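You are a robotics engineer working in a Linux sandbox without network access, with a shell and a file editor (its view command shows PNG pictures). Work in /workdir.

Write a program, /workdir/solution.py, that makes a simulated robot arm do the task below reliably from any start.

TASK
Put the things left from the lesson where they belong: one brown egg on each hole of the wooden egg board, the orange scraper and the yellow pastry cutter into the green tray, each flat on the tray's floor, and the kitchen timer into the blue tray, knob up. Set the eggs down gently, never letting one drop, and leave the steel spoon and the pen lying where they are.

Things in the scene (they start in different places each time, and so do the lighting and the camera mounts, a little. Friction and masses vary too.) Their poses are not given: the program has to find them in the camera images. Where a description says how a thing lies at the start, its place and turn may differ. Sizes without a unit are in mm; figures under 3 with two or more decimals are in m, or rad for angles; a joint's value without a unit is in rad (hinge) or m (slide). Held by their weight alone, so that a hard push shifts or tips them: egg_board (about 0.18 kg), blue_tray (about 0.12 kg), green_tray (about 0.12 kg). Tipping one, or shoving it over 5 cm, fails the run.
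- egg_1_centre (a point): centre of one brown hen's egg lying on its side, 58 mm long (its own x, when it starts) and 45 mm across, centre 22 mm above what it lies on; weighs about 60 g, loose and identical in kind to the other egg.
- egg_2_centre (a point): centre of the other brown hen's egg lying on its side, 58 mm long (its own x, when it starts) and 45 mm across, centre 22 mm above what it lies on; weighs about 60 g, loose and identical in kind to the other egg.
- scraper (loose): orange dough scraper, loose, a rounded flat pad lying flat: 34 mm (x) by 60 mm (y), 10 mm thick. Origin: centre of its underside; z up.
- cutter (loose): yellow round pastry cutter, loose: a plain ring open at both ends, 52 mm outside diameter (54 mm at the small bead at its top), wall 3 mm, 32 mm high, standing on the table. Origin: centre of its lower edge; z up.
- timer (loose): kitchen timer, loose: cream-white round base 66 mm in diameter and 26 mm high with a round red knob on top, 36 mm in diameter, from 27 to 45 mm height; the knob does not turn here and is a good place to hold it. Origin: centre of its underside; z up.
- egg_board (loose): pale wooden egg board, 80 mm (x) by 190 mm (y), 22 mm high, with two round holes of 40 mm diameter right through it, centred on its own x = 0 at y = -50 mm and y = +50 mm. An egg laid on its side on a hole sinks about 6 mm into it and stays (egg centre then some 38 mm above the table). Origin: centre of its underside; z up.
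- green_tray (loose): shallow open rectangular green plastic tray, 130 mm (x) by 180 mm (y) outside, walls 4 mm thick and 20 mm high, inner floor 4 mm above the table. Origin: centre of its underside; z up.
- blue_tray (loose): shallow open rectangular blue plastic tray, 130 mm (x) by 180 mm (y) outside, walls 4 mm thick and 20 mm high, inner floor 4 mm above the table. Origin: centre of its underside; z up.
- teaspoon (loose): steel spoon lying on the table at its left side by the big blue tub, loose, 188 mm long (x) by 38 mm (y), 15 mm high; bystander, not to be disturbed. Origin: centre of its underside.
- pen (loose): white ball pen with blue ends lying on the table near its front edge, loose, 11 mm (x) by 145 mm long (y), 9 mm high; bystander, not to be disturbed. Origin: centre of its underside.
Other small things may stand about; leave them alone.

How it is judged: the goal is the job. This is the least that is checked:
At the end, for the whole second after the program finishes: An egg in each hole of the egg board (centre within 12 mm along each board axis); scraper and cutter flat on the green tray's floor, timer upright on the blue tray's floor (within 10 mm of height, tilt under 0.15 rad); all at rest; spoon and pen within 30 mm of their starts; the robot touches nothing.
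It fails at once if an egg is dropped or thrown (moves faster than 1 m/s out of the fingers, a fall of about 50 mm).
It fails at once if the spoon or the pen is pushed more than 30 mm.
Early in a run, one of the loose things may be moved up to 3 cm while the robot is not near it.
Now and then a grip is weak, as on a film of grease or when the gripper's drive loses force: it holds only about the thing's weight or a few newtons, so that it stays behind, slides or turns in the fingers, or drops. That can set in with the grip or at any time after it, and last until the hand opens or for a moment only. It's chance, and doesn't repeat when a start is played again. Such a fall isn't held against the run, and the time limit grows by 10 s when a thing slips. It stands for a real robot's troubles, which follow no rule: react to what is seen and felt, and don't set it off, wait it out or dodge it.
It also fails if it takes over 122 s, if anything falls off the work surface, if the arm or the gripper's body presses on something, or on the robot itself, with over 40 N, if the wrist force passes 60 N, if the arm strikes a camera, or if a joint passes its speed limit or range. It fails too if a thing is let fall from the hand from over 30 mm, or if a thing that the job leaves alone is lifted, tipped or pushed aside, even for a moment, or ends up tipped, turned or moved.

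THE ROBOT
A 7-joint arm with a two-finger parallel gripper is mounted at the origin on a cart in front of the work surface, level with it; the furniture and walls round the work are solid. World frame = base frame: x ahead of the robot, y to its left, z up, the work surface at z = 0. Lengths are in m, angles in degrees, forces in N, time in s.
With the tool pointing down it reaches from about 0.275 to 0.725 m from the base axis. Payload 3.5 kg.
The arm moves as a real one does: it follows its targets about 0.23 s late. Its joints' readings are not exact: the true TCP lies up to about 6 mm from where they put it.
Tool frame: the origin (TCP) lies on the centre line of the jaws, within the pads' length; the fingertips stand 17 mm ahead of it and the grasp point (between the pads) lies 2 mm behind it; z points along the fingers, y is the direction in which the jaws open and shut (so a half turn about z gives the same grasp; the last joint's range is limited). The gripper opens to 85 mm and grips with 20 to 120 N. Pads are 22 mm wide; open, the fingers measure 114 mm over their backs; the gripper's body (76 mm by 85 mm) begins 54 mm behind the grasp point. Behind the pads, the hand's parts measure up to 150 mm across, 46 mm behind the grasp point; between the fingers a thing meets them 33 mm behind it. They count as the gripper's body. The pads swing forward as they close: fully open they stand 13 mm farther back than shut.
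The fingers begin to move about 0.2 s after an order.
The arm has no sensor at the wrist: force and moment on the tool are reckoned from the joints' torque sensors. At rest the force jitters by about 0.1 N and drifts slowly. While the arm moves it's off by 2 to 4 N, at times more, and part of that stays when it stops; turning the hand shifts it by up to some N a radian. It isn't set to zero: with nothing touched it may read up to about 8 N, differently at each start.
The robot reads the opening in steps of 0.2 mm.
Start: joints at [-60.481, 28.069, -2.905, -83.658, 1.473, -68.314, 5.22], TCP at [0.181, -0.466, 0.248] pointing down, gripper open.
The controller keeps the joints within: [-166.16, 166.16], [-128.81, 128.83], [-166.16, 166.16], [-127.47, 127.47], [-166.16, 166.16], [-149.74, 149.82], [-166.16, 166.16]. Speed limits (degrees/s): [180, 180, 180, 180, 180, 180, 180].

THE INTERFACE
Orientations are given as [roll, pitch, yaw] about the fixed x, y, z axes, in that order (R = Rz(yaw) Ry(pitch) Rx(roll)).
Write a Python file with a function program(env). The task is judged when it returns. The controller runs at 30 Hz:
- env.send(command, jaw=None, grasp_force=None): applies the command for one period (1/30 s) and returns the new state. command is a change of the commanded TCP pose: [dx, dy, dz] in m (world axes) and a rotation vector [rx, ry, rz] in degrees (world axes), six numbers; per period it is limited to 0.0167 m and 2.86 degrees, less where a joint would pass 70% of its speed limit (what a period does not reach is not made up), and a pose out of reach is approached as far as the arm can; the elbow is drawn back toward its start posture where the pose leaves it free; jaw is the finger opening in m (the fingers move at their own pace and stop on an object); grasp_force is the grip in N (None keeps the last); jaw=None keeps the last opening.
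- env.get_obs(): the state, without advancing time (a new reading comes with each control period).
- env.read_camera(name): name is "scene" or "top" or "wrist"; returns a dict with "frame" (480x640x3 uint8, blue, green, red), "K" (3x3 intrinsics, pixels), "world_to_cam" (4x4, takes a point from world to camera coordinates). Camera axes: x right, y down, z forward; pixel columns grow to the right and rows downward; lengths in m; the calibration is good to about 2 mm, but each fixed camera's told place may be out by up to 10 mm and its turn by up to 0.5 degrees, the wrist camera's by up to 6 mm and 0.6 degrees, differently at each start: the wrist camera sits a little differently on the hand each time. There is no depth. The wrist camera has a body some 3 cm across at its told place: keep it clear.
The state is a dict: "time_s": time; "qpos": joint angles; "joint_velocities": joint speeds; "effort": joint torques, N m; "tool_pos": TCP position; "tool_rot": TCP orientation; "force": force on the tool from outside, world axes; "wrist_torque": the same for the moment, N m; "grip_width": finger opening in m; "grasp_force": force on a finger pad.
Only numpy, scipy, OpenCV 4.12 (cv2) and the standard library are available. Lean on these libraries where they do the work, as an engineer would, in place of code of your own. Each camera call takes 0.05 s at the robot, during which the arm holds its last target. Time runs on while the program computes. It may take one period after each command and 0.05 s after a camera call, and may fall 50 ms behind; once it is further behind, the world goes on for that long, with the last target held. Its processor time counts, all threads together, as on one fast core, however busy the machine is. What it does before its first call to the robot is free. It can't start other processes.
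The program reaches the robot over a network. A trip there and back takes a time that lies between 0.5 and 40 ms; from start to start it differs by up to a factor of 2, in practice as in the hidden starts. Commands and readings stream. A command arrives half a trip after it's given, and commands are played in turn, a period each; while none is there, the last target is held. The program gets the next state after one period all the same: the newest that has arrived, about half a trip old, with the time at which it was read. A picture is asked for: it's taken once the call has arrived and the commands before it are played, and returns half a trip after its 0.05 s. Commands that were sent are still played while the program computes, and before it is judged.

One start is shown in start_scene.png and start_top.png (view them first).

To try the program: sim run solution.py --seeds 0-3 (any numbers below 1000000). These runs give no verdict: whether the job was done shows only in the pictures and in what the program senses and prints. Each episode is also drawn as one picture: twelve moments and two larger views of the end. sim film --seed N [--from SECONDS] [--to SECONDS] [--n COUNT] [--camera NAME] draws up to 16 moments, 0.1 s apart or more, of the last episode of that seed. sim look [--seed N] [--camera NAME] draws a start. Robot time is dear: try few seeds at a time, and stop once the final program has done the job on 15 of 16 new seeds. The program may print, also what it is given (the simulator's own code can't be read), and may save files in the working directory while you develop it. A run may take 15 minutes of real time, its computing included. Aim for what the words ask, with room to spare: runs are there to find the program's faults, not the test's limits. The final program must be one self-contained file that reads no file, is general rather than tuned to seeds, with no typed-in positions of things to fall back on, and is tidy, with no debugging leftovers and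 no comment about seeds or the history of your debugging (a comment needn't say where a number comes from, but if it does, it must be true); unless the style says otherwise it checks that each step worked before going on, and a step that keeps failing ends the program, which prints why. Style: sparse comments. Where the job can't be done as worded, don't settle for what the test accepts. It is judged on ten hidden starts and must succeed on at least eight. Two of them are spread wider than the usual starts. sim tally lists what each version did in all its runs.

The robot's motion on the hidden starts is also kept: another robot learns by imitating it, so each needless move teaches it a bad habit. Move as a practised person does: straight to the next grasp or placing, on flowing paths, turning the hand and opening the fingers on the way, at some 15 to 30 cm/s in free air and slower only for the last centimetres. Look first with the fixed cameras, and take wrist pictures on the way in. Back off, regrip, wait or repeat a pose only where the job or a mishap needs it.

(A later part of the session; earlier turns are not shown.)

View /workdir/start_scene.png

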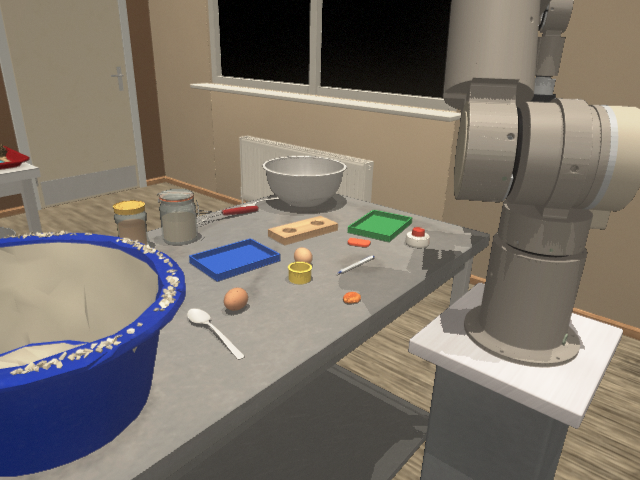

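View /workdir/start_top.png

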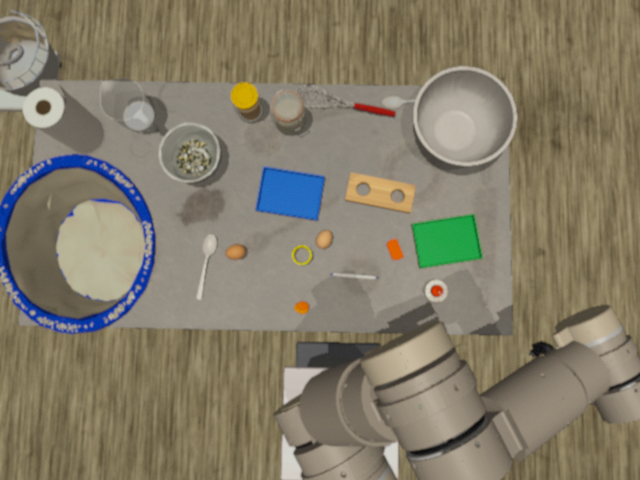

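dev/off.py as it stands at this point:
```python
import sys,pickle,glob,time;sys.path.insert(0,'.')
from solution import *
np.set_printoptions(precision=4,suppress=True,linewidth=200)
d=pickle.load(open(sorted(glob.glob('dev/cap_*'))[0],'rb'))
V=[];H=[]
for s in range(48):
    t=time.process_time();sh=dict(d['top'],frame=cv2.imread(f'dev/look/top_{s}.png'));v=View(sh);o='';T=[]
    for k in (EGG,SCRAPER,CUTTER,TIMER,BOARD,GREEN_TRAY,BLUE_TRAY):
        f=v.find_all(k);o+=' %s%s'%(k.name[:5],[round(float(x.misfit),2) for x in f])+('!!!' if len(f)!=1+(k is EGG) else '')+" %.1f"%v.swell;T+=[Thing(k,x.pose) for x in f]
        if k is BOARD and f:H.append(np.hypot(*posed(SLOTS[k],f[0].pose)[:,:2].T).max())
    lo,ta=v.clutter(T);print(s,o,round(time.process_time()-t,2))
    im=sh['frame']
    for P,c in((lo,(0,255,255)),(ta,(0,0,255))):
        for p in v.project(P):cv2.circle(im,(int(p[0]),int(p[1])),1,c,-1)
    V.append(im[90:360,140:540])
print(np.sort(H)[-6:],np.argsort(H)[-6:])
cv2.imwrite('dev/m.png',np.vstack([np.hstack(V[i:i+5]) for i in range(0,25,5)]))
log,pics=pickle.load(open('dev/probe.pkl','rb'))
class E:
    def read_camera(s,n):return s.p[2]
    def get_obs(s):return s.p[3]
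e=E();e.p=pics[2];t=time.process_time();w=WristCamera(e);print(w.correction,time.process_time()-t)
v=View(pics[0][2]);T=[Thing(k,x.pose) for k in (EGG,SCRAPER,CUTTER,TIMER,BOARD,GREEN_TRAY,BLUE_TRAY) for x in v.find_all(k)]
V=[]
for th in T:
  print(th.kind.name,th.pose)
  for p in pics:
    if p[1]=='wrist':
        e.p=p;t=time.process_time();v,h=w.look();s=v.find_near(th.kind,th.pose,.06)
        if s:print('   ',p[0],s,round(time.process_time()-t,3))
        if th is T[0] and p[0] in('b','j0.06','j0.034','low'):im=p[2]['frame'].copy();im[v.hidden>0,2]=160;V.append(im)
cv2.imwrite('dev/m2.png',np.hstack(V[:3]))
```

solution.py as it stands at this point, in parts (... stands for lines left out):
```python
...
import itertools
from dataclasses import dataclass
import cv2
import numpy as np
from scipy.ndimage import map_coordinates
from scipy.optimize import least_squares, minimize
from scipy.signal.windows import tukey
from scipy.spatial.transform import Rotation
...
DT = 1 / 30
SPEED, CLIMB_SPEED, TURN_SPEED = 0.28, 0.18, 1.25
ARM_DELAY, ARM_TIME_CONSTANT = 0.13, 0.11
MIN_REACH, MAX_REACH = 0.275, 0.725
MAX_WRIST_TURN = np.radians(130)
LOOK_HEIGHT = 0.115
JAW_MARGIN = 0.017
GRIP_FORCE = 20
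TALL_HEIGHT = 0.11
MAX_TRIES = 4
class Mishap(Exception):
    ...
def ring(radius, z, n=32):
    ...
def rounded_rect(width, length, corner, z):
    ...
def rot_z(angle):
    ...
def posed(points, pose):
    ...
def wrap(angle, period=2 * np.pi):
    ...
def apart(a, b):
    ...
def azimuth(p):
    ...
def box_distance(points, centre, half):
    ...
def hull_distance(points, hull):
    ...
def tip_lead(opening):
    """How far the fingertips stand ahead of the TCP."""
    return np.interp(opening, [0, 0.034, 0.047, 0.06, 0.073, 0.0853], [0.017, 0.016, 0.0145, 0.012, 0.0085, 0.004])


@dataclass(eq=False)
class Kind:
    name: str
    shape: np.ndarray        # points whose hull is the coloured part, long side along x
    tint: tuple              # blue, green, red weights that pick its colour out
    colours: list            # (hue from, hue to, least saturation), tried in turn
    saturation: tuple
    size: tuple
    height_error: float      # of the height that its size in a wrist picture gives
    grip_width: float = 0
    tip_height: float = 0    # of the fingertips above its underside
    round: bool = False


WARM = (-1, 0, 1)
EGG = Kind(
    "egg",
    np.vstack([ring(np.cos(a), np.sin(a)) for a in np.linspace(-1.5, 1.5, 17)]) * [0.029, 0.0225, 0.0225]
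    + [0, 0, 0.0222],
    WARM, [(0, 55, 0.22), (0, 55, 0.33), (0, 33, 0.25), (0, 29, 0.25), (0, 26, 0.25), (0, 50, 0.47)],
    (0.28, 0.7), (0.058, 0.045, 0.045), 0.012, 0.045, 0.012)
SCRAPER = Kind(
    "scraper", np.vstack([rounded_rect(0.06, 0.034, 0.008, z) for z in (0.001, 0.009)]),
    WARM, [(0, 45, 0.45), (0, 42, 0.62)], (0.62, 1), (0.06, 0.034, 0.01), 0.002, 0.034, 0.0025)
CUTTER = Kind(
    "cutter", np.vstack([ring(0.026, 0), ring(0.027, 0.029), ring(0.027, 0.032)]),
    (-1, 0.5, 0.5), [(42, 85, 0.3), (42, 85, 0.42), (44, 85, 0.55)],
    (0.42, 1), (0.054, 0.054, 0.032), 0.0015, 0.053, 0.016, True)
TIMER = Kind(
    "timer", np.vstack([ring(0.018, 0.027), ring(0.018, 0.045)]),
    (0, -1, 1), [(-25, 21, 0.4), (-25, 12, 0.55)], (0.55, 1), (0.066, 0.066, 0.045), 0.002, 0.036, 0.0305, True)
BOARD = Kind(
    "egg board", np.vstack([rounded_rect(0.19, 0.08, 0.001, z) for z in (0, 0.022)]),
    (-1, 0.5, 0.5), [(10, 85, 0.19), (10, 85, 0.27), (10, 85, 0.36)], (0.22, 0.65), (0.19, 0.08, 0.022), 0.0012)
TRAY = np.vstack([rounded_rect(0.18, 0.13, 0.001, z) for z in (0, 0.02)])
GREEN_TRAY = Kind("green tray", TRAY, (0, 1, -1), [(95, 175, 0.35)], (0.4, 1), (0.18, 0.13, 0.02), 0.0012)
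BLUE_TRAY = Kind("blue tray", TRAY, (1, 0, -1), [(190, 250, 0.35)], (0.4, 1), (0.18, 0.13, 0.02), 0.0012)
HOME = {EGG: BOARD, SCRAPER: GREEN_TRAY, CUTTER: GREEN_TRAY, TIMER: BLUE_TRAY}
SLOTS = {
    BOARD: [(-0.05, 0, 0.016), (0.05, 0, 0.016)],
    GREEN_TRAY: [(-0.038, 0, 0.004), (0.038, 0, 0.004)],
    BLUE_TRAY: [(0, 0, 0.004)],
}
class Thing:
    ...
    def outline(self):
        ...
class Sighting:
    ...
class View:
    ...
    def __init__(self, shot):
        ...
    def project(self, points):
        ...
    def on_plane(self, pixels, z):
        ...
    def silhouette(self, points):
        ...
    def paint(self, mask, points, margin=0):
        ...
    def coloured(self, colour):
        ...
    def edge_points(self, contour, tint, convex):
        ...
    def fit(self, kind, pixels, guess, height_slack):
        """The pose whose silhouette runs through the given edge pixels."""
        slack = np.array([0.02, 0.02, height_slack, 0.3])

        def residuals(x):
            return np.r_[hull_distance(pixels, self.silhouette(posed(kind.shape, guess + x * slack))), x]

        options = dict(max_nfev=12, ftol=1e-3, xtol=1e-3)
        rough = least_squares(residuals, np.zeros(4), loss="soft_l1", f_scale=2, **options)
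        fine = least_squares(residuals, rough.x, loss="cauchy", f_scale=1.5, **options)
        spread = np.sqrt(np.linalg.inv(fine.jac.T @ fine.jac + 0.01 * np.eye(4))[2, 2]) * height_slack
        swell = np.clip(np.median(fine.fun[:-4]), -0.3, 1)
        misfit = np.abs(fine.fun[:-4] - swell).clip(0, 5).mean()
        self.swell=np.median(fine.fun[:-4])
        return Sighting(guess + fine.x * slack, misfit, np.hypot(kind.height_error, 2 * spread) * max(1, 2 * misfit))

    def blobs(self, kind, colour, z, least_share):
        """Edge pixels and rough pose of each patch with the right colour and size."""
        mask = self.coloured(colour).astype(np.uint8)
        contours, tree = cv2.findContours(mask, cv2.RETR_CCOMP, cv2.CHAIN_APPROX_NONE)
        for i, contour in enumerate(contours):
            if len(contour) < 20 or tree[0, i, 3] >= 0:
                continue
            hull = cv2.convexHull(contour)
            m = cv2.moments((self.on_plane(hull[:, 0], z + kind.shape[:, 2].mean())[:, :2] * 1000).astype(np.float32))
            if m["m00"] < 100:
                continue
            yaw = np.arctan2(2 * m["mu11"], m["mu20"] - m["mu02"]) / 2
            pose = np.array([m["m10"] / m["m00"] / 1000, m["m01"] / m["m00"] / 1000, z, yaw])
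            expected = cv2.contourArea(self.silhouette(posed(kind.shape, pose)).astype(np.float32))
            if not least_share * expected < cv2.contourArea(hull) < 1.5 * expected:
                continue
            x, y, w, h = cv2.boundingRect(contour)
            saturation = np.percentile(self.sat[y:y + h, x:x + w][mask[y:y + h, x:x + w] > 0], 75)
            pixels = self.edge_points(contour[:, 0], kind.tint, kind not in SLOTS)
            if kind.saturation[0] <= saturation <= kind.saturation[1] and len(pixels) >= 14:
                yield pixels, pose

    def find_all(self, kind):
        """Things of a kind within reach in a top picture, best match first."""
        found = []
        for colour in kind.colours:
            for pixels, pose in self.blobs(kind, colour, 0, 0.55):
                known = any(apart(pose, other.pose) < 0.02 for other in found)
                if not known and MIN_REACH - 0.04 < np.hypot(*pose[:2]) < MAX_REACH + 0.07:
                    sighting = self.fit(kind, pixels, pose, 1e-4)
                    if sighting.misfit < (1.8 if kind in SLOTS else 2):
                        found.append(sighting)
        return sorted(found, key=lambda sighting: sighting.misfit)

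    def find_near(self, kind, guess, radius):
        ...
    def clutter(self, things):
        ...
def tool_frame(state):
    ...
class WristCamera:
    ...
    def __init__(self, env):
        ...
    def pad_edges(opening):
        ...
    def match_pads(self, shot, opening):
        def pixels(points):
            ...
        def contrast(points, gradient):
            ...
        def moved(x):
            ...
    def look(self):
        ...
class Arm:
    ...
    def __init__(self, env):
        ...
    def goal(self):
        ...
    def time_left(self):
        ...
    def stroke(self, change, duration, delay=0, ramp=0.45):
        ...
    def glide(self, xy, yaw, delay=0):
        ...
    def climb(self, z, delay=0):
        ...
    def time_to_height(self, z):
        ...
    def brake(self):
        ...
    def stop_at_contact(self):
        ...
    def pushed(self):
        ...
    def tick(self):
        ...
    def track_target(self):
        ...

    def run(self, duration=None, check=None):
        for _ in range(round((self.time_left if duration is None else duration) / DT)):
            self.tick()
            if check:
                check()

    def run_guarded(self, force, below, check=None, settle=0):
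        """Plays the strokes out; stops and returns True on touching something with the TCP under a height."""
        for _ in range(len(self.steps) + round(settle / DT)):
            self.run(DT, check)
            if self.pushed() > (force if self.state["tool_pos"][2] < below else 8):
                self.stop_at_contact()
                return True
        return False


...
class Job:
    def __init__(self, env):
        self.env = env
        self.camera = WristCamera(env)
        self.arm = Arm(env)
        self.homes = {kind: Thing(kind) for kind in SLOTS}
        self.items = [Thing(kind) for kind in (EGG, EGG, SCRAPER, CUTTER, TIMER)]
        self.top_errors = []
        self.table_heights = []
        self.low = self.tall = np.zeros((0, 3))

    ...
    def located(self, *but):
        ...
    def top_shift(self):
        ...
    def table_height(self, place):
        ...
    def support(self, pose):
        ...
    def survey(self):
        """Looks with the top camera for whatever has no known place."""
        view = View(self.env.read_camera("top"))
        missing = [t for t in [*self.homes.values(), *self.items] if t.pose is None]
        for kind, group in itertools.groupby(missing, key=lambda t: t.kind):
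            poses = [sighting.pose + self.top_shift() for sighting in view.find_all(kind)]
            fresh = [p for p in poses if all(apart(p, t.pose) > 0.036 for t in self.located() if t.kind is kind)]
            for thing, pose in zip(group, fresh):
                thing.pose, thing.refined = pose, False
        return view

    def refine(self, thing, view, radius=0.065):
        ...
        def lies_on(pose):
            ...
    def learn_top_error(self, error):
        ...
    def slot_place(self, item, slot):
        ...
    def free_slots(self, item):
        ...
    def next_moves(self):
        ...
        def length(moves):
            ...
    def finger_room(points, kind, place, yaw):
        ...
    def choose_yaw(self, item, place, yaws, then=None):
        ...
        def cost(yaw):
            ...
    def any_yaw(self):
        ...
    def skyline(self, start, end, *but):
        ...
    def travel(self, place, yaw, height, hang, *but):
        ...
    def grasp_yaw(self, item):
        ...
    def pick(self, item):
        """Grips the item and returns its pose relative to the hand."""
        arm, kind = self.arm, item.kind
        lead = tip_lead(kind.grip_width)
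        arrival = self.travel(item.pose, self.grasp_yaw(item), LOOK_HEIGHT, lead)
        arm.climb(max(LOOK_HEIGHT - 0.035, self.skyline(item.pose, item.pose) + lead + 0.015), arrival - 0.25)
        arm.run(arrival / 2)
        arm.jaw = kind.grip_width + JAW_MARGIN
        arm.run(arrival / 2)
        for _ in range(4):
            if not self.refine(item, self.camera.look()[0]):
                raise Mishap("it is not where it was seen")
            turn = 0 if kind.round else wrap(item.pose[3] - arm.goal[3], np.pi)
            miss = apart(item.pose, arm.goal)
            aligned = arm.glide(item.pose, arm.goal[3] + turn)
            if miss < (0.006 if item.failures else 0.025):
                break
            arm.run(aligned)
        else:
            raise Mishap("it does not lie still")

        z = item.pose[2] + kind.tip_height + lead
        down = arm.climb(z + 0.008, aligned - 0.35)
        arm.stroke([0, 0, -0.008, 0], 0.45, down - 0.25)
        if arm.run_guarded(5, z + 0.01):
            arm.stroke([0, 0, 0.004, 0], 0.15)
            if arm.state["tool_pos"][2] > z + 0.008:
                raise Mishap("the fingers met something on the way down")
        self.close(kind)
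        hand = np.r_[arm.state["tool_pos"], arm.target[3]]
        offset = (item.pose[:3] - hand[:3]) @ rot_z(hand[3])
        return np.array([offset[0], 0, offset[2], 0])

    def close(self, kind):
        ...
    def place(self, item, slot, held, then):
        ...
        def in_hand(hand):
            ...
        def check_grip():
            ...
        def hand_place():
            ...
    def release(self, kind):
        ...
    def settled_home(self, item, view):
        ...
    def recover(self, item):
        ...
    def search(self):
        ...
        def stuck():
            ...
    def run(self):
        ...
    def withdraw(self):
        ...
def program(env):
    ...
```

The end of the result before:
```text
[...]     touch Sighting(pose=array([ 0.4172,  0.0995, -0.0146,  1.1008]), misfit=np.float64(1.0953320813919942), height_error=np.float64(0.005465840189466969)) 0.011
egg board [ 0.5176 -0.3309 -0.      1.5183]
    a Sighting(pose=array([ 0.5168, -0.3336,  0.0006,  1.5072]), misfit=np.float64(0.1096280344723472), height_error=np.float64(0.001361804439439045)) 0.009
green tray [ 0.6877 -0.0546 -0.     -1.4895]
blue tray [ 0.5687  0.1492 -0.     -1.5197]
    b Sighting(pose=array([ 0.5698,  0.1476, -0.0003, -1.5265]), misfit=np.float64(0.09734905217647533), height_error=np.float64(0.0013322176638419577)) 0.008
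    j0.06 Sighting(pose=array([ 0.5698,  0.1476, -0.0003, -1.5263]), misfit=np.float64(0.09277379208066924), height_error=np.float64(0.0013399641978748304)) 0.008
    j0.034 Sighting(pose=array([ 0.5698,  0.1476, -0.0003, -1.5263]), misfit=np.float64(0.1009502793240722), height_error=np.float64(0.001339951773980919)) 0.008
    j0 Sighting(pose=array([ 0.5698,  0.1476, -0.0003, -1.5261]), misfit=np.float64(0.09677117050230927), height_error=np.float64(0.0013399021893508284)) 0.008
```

```bash
cd /workdir; cat > dev/k.py <<'E'
import sys,pickle,glob,time;sys.path.insert(0,'.')
from solution import *
np.set_printoptions(precision=4,suppress=True,linewidth=200)
log,pics=pickle.load(open('dev/probe.pkl','rb'))
class E:
    def read_camera(s,n):return s.p[2]
    def get_obs(s):return s.p[3]
e=E();e.p=pics[2];w=WristCamera(e);V=[];D=[]
for p in pics:
    if p[0] in('j0','low'):
        e.p=p;v,h=w.look();px=list(v.blobs(TIMER,TIMER.colours[0],0,.3))[0][0];D.append((v,px))
        im=cv2.resize(p[2]['frame'],None,fx=3,fy=3)
        for q in px:cv2.circle(im,(int(q[0]*3+1.5),int(q[1]*3+1.5)),1,(0,255,0),-1)
        V.append(im[840:1380,330:870] if p[0]=='j0' else im[700:1240,1260:])
def f(x): return np.concatenate([hull_distance(px,v.silhouette(np.vstack([ring(x[2],.027),ring(x[3],.043),ring(x[3]-.0015,.045)])+[x[0],x[1],.0005])) for v,px in D])
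r=least_squares(f,[.425,.11,.017,.016],loss='cauchy',x_scale=.001);print(r.x,np.abs(r.fun).mean())
T=[cv2.resize(cv2.imread(f'dev/look/top_{s}.png')[y-20:y+20,x-20:x+20],(400,400),interpolation=0) for s,x,y in((5,367,266),(8,331,258),(0,302,273))]
cv2.imwrite('dev/m.png',np.vstack([np.hstack(V),np.hstack(T)]))
E
python3 dev/k.py
```

View /workdir/dev/m.png

```text
[0.4268 0.1086 0.0174 0.0152] 0.7986377493406615
```

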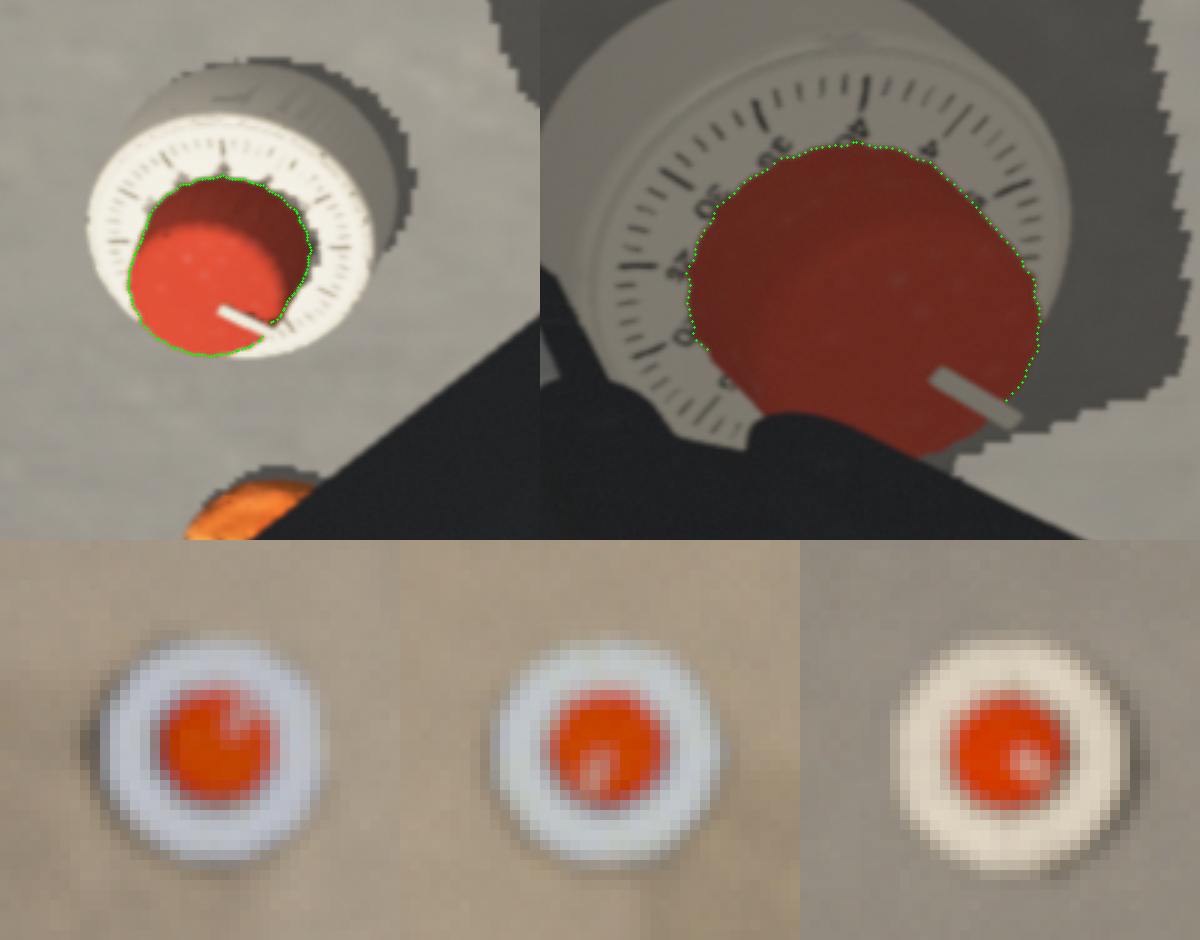

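```bash
cd /workdir; python3 - <<'E'
s=open('solution.py').read()
s=s.replace("np.vstack([ring(0.018, 0.027), ring(0.018, 0.045)])","np.vstack([ring(0.0174, 0.027), ring(0.0152, 0.043), ring(0.0137, 0.045)])")
s=s.replace("[(-25, 21, 0.4), (-25, 12, 0.55)], (0.55, 1), (0.066, 0.066, 0.045), 0.002,","[(-25, 26, 0.35), (-25, 14, 0.5)], (0.55, 1), (0.066, 0.066, 0.045), 0.008,")
s=s.replace("        self.swell=np.median(fine.fun[:-4])\n","").replace("-0.3, 1)","-0.7, 0.2)").replace("(1.8 if kind in SLOTS else 2)","(1.8 if kind in SLOTS else 0.7)")
s=s.replace("""            saturation = np.percentile(self.sat[y:y + h, x:x + w][mask[y:y + h, x:x + w] > 0], 75)
""","""            inside = mask[y:y + h, x:x + w] > 0
            if kind in (EGG, SCRAPER, TIMER) and inside.sum() < 0.8 * cv2.contourArea(hull):
                continue
            saturation = np.percentile(self.sat[y:y + h, x:x + w][inside], 75)
""")
s=s.replace("(EGG, EGG, SCRAPER, CUTTER, TIMER)]","(CUTTER, SCRAPER, TIMER, EGG, EGG)]")
s=s.replace("fresh = [p for p in poses if all(apart(p, t.pose) > 0.036 for t in self.located() if t.kind is kind)]","taken = [] if kind in SLOTS else self.located(*self.homes.values())\n            fresh = [pose for pose in poses if all(apart(pose, t.pose) > 0.033 for t in taken)]")
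open('solution.py','w').write(s)
E
sed -i 's/+" %.1f"%v.swell//' dev/off.py; OMP_NUM_THREADS=1 OPENBLAS_NUM_THREADS=1 python3 dev/off.py | head -48
cat > dev/tail.py <<'E'


import pickle as _pk, time as _tm
_program=program
class _Env:
    def __init__(s,e): s.e=e;s.log=[];s.pics=[]
    def get_obs(s): return s.e.get_obs()
    def send(s,c,jaw=None,grasp_force=None):
        o=s.e.send(c,jaw,grasp_force);s.log.append((np.array(c),jaw,o));return o
    def read_camera(s,n):
        c=s.e.read_camera(n);s.pics.append((n,c,s.e.get_obs()));return c
def _wrap(cls,name,fmt):
    f=getattr(cls,name)
    def g(*a,**k):
        r=f(*a,**k);print('  %.2f %s'%(_E.log[-1][2]['time_s'] if _E.log else 0,name),fmt(r,*a));return r
    setattr(cls,name,g)
_wrap(View,'find_near',lambda r,s,k,g,*_:k.name+(' NONE' if r is None else ' at %s d=%s misfit %.2f herr %.1f'%(r.pose[:3].round(4),((r.pose-g)[:3]*1e3).round(1),r.misfit,r.height_error*1e3)))
_wrap(Arm,'run_guarded',lambda r,s,f,b,*_:'%s dz=%.1f'%(r,(s.state['tool_pos'][2]-b+(.01 if f==5 else .008))*1e3))
_wrap(Job,'close',lambda r,s,k:'w=%.1f err=%s'%(s.arm.state['grip_width']*1e3,((s.arm.state['tool_pos']-s.arm.target[:3])*1e3).round(1)))
def program(env):
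    global _E
    np.set_printoptions(suppress=True)
    _E=_Env(env)
    try:_program(_E)
    finally:
        n='/workdir/dev/run_%d.pkl'%(_tm.time()*1000%1e9);print(n);_pk.dump((_E.log,_E.pics),open(n,'wb'))
E
cat > dev/go.sh <<'E'
cd /workdir; cat solution.py dev/tail.py $2 > dev/logged.py; sim run dev/logged.py --seeds $1
E
time sh dev/go.sh 9-9
```

```text
0  egg[0.12, 0.14] scrap[0.19] cutte[0.3] timer[0.12] egg b[0.07] green[0.28] blue [0.23] 0.12
1  egg[0.14, 0.15] scrap[0.14] cutte[0.15] timer[0.06] egg b[0.15] green[0.14] blue [0.12] 0.14
2  egg[0.18, 0.19] scrap[0.13] cutte[0.17] timer[0.17] egg b[0.16] green[0.39] blue [0.17] 0.12
3  egg[0.16, 0.16] scrap[0.22] cutte[0.2] timer[0.22] egg b[0.15] green[0.17] blue [0.14] 0.09
4  egg[0.12, 0.14] scrap[0.14] cutte[0.3] timer[0.08] egg b[0.09] green[0.33] blue [0.14] 0.07
5  egg[0.14, 0.17] scrap[0.24] cutte[0.12] timer[0.15] egg b[0.11] green[0.67] blue [0.32] 0.07
6  egg[0.17, 0.18] scrap[0.17] cutte[0.28] timer[0.11] egg b[0.1] green[0.48] blue [0.27] 0.08
7  egg[0.14, 0.15] scrap[0.16] cutte[0.19] timer[0.16] egg b[0.21] green[0.24] blue [0.31] 0.09
8  egg[0.14, 0.14] scrap[0.15] cutte[0.15] timer[0.21] egg b[0.11] green[0.53] blue [0.23] 0.07
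9  egg[0.16, 0.16] scrap[0.16] cutte[0.29] timer[0.18] egg b[0.19] green[0.33] blue [0.17] 0.07
10  egg[0.15, 0.15] scrap[0.13] cutte[0.21] timer[0.26] egg b[0.16] green[0.44] blue [0.34] 0.09
11  egg[0.15, 0.15] scrap[0.17] cutte[0.23] timer[0.13] egg b[0.09] green[0.2] blue [0.15] 0.09
12  egg[0.19, 0.19] scrap[0.21] cutte[0.21] timer[0.16] egg b[0.13] green[0.36] blue [0.32] 0.12
13  egg[0.13, 0.15] scrap[0.17] cutte[0.25] timer[0.21] egg b[0.15] green[0.27] blue [0.17] 0.12
14  egg[0.14, 0.18] scrap[0.16] cutte[0.17] timer[0.1] egg b[0.17] green[0.23] blue [0.12] 0.12
15  egg[0.12, 0.17] scrap[0.15] cutte[0.19] timer[0.08] egg b[0.25] green[0.31] blue [0.28] 0.07
16  egg[0.13, 0.15] scrap[0.17] cutte[0.12] timer[0.14] egg b[0.1] green[0.69] blue [0.24] 0.07
17  egg[0.11, 0.14] scrap[0.14] cutte[0.26] timer[0.14] egg b[0.1] green[0.34] blue [0.21] 0.09
18  egg[0.13, 0.16] scrap[0.12] cutte[0.17] timer[0.23] egg b[0.08] green[0.57] blue [0.22] 0.13
19  egg[0.23, 0.24] scrap[0.18] cutte[0.22] timer[0.21] egg b[0.13] green[0.55] blue [0.36] 0.1
20  egg[0.21, 0.23] scrap[0.17] cutte[0.35] timer[0.15] egg b[0.12] green[0.25] blue [0.1] 0.09
21  egg[0.16, 0.23] scrap[0.13] cutte[0.31] timer[0.17] egg b[0.13] green[0.5] blue [0.26] 0.12
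22  egg[0.12, 0.18] scrap[0.22] cutte[0.14] timer[0.23] egg b[0.07] green[0.56] blue [0.24] 0.06
23  egg[0.16, 0.2] scrap[0.4] cutte[0.17] timer[0.21] egg b[0.09] green[0.13] blue [0.14] 0.14
24  egg[0.12, 0.14] scrap[0.16] cutte[0.17] timer[0.18] egg b[0.1] green[0.17] blue [0.21] 0.07
25  egg[0.1, 0.22] scrap[0.16] cutte[0.11] timer[0.17] egg b[0.12] green[0.36] blue [0.14] 0.09
26  egg[0.13, 0.2] scrap[0.16] cutte[0.23] timer[0.37] egg b[0.11] green[0.52] blue [0.19] 0.11
27  egg[0.12, 0.16] scrap[0.22] cutte[0.27] timer[0.19] egg b[0.07] green[0.59] blue [0.36] 0.12
28  egg[0.12, 0.14] scrap[0.14] cutte[0.23] timer[0.14] egg b[0.12] green[0.17] blue [0.28] 0.11
29  egg[0.15, 0.15] scrap[0.14] cutte[0.24] timer[0.25] egg b[0.07] green[0.37] blue [0.16] 0.09
30  egg[0.14, 0.24] scrap[0.17] cutte[0.22] timer[0.19] egg b[0.13] green[0.5] blue [0.22] 0.12
31  egg[0.15, 0.18] scrap[0.16] cutte[0.18] timer[0.08] egg b[0.09] green[0.47] blue [0.28] 0.1
32  egg[0.12, 0.14] scrap[0.17] cutte[0.18] timer[0.21] egg b[0.12] green[0.67] blue [0.32] 0.11
33  egg[0.14, 0.14] scrap[0.15] cutte[0.16] timer[0.09] egg b[0.12] green[0.42] blue [0.16] 0.12
34  egg[0.12, 0.14] scrap[0.15] cutte[0.26] timer[0.11] egg b[0.07] green[0.33] blue [0.17] 0.08
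35  egg[0.14, 0.14] scrap[0.15] cutte[0.19] timer[0.16] egg b[0.18] green[0.22] blue [0.25] 0.1
36  egg[0.14, 0.16] scrap[0.16] cutte[0.22] timer[0.12] egg b[0.08] green[0.55] blue [0.16] 0.07
37  egg[0.13, 0.18] scrap[0.14] cutte[0.35] timer[0.06] egg b[0.14] green[0.23] blue [0.22] 0.07
38  egg[0.15, 0.2] scrap[0.13] cutte[0.26] timer[0.09] egg b[0.08] green[0.29] blue [0.23] 0.07
39  egg[0.15, 0.18] scrap[0.17] cutte[0.2] timer[0.2] egg b[0.06] green[0.48] blue [0.19] 0.07
40  egg[0.12, 0.14] scrap[0.16] cutte[0.28] timer[0.08] egg b[0.19] green[0.27] blue [0.26] 0.11
41  egg[0.16, 0.16] scrap[0.17] cutte[0.41] timer[0.11] egg b[0.09] green[0.17] blue [0.25] 0.11
42  egg[0.11, 0.18] scrap[0.16] cutte[0.21] timer[0.19] egg b[0.15] green[0.25] blue [0.19] 0.07
43  egg[0.11, 0.13] scrap[0.15] cutte[0.23] timer[0.21] egg b[0.11] green[0.21] blue [0.26] 0.07
44  egg[0.14, 0.16] scrap[0.15] cutte[0.25] timer[0.1] egg b[0.13] green[0.25] blue [0.12] 0.12
45  egg[0.1, 0.22] scrap[0.16] cutte[0.27] timer[0.15] egg b[0.11] green[0.19] blue [0.15] 0.12
46  egg[0.13, 0.14] scrap[]!!! cutte[0.2] timer[0.19] egg b[0.15] green[0.15] blue [0.15] 0.1
47  egg[0.14, 0.16] scrap[0.16] cutte[0.2] timer[0.14] egg b[0.08] green[0.21] blue [0.16] 0.13
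seed 9: ran (42.83 s, 0.25 s of it while the program computed)
  peaks (forces smoothed over 0.04 s; joint_speed as a share of its limit): {'wrist_N': 31.8, 'joint_speed': 0.44}
  printed:
      1.89 find_near cutter at [ 0.4183 -0.2786 -0.0009] d=[-6.5 -7.9 -0.9] misfit 0.51 herr 1.8
      2.77 run_guarded False dz=6.6
      3.20 close w=51.8 err=[-1.9 -1.   0.2]
      5.90 find_near green tray at [ 0.5761  0.2643 -0.0013] d=[-3.  -0.2 -0.9] misfit 0.26 herr 1.3
      6.95 run_guarded True dz=0.9
      7.28 find_near cutter at [0.5687 0.3019 0.0033] d=[-0.1  0.7  0.5] misfit 0.48 herr 1.5
      8.82 find_near egg at [ 0.3433  0.306  -0.0097] d=[-4.9 -1.2 -8.8] misfit 0.56 herr 13.4
      9.71 run_guarded False dz=4.6
      10.18 close w=41.8 err=[-1.  -0.4 -1.2]
      13.14 find_near egg board at [ 0.6235 -0.3616 -0.0008] d=[-0.9 -3.4  0.1] misfit 0.23 herr 12.0
      14.18 run_guarded True dz=0.1
      14.52 find_near egg NONE
      15.80 find_near timer at [ 0.5228 -0.2112  0.0003] d=[-1.1 -1.6  1.2] misfit 0.44 herr 8.1
      16.54 run_guarded False dz=4.4
      16.98 close w=33.5 err=[-1.  -1.1 -1.6]
      18.11 find_near blue tray at [ 0.6752 -0.124  -0.001 ] d=[ 0.7 -1.6 -0.1] misfit 0.36 herr 1.2
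      19.16 run_guarded True dz=0.5
      19.49 find_near timer at [ 0.6632 -0.1229  0.0055] d=[ 1.6 -0.3  2.4] misfit 0.99 herr 15.8
      20.77 find_near scraper at [ 0.5358  0.0026 -0.0085] d=[-2.3  1.9 -7.5] misfit 0.56 herr 2.7
      21.65 run_guarded False dz=5.8
      22.08 close w=32.9 err=[2.3 0.3 0.1]
    scraper, 22.6 s: it slipped out of the fingers
      23.58 find_near scraper at [ 0.5333  0.001  -0.0062] d=[-1.2  0.5 -4.1] misfit 0.54 herr 2.8
      23.58 find_near scraper at [ 0.5333  0.001  -0.0062] d=[-0.9  1.  -4.1] misfit 0.54 herr 2.8
      24.06 find_near scraper at [ 0.5335  0.0012 -0.007 ] d=[-0.7  1.1 -4.9] misfit 0.52 herr 2.4
      24.94 run_guarded False dz=6.4
      25.38 close w=32.9 err=[ 2.3  0.6 -0. ]
      26.88 find_near green tray at [ 0.5758  0.2649 -0.0013] d=[-0.3  0.6  0.1] misfit 0.20 herr 1.3
      28.02 run_guarded True dz=-0.2
      28.35 find_near scraper at [0.5778 0.2275 0.0011] d=[-1.2  1.  -1.4] misfit 0.73 herr 3.0
      29.63 find_near egg at [ 0.4963  0.1026 -0.0059] d=[-16.   19.5  -4.1] misfit 0.63 herr 15.1
      30.57 run_guarded False dz=5.5
      31.01 close w=42.5 err=[-1.4 -0.7 -1.4]
      33.41 find_near egg board at [ 0.6229 -0.3619  0.0006] d=[-0.6 -0.2  2.3] misfit 0.22 herr 1.3
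      34.26 run_guarded True dz=5.1
      34.59 find_near egg at [ 0.6163 -0.4043  0.0217] d=[ 2.1 -0.9  0.2] misfit 1.60 herr 38.6
    egg, 34.6 s: it did not come to rest in the egg board
      35.90 find_near egg at [ 0.6135 -0.4077  0.0106] d=[ -2.7  -3.3 -10.9] misfit 0.93 herr 22.6
      35.90 find_near egg at [ 0.6135 -0.4077  0.0106] d=[ -2.2  -3.6 -10.9] misfit 0.93 herr 22.6
      36.43 find_near egg at [ 0.6129 -0.4083  0.0072] d=[ -2.8  -4.1 -14.3] misfit 0.95 herr 23.0
      37.24 run_guarded False dz=5.5
      37.67 close w=42.5 err=[-0.7 -0.5 -1.1]
      38.38 find_near egg board at [ 0.6222 -0.3611  0.0007] d=[-0.5  1.1  1.2] misfit 0.34 herr 1.3
      39.23 run_guarded True dz=5.5
      39.56 find_near egg at [ 0.6152 -0.4052  0.0201] d=[ 0.4 -2.2 -1.8] misfit 1.72 herr 41.4
    egg, 39.6 s: it did not come to rest in the egg board
      40.87 find_near egg at [ 0.6305 -0.4162  0.0057] d=[ 14.7 -12.1 -16.2] misfit 0.88 herr 21.5
      40.87 find_near egg at [ 0.6305 -0.4162  0.0057] d=[ -1.2  -3.7 -10.2] misfit 0.87 herr 21.5
    Everything is put away.
    /workdir/dev/run_215669667.pkl
seed 9 drawn, picture: /workdir/pics/film_7_9.png
1 run
Exception ignored on flushing sys.stdout:
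BrokenPipeError: [Errno 32] Broken pipe

real	1m19.353s
user	0m0.028s
sys	0m0.004s
```

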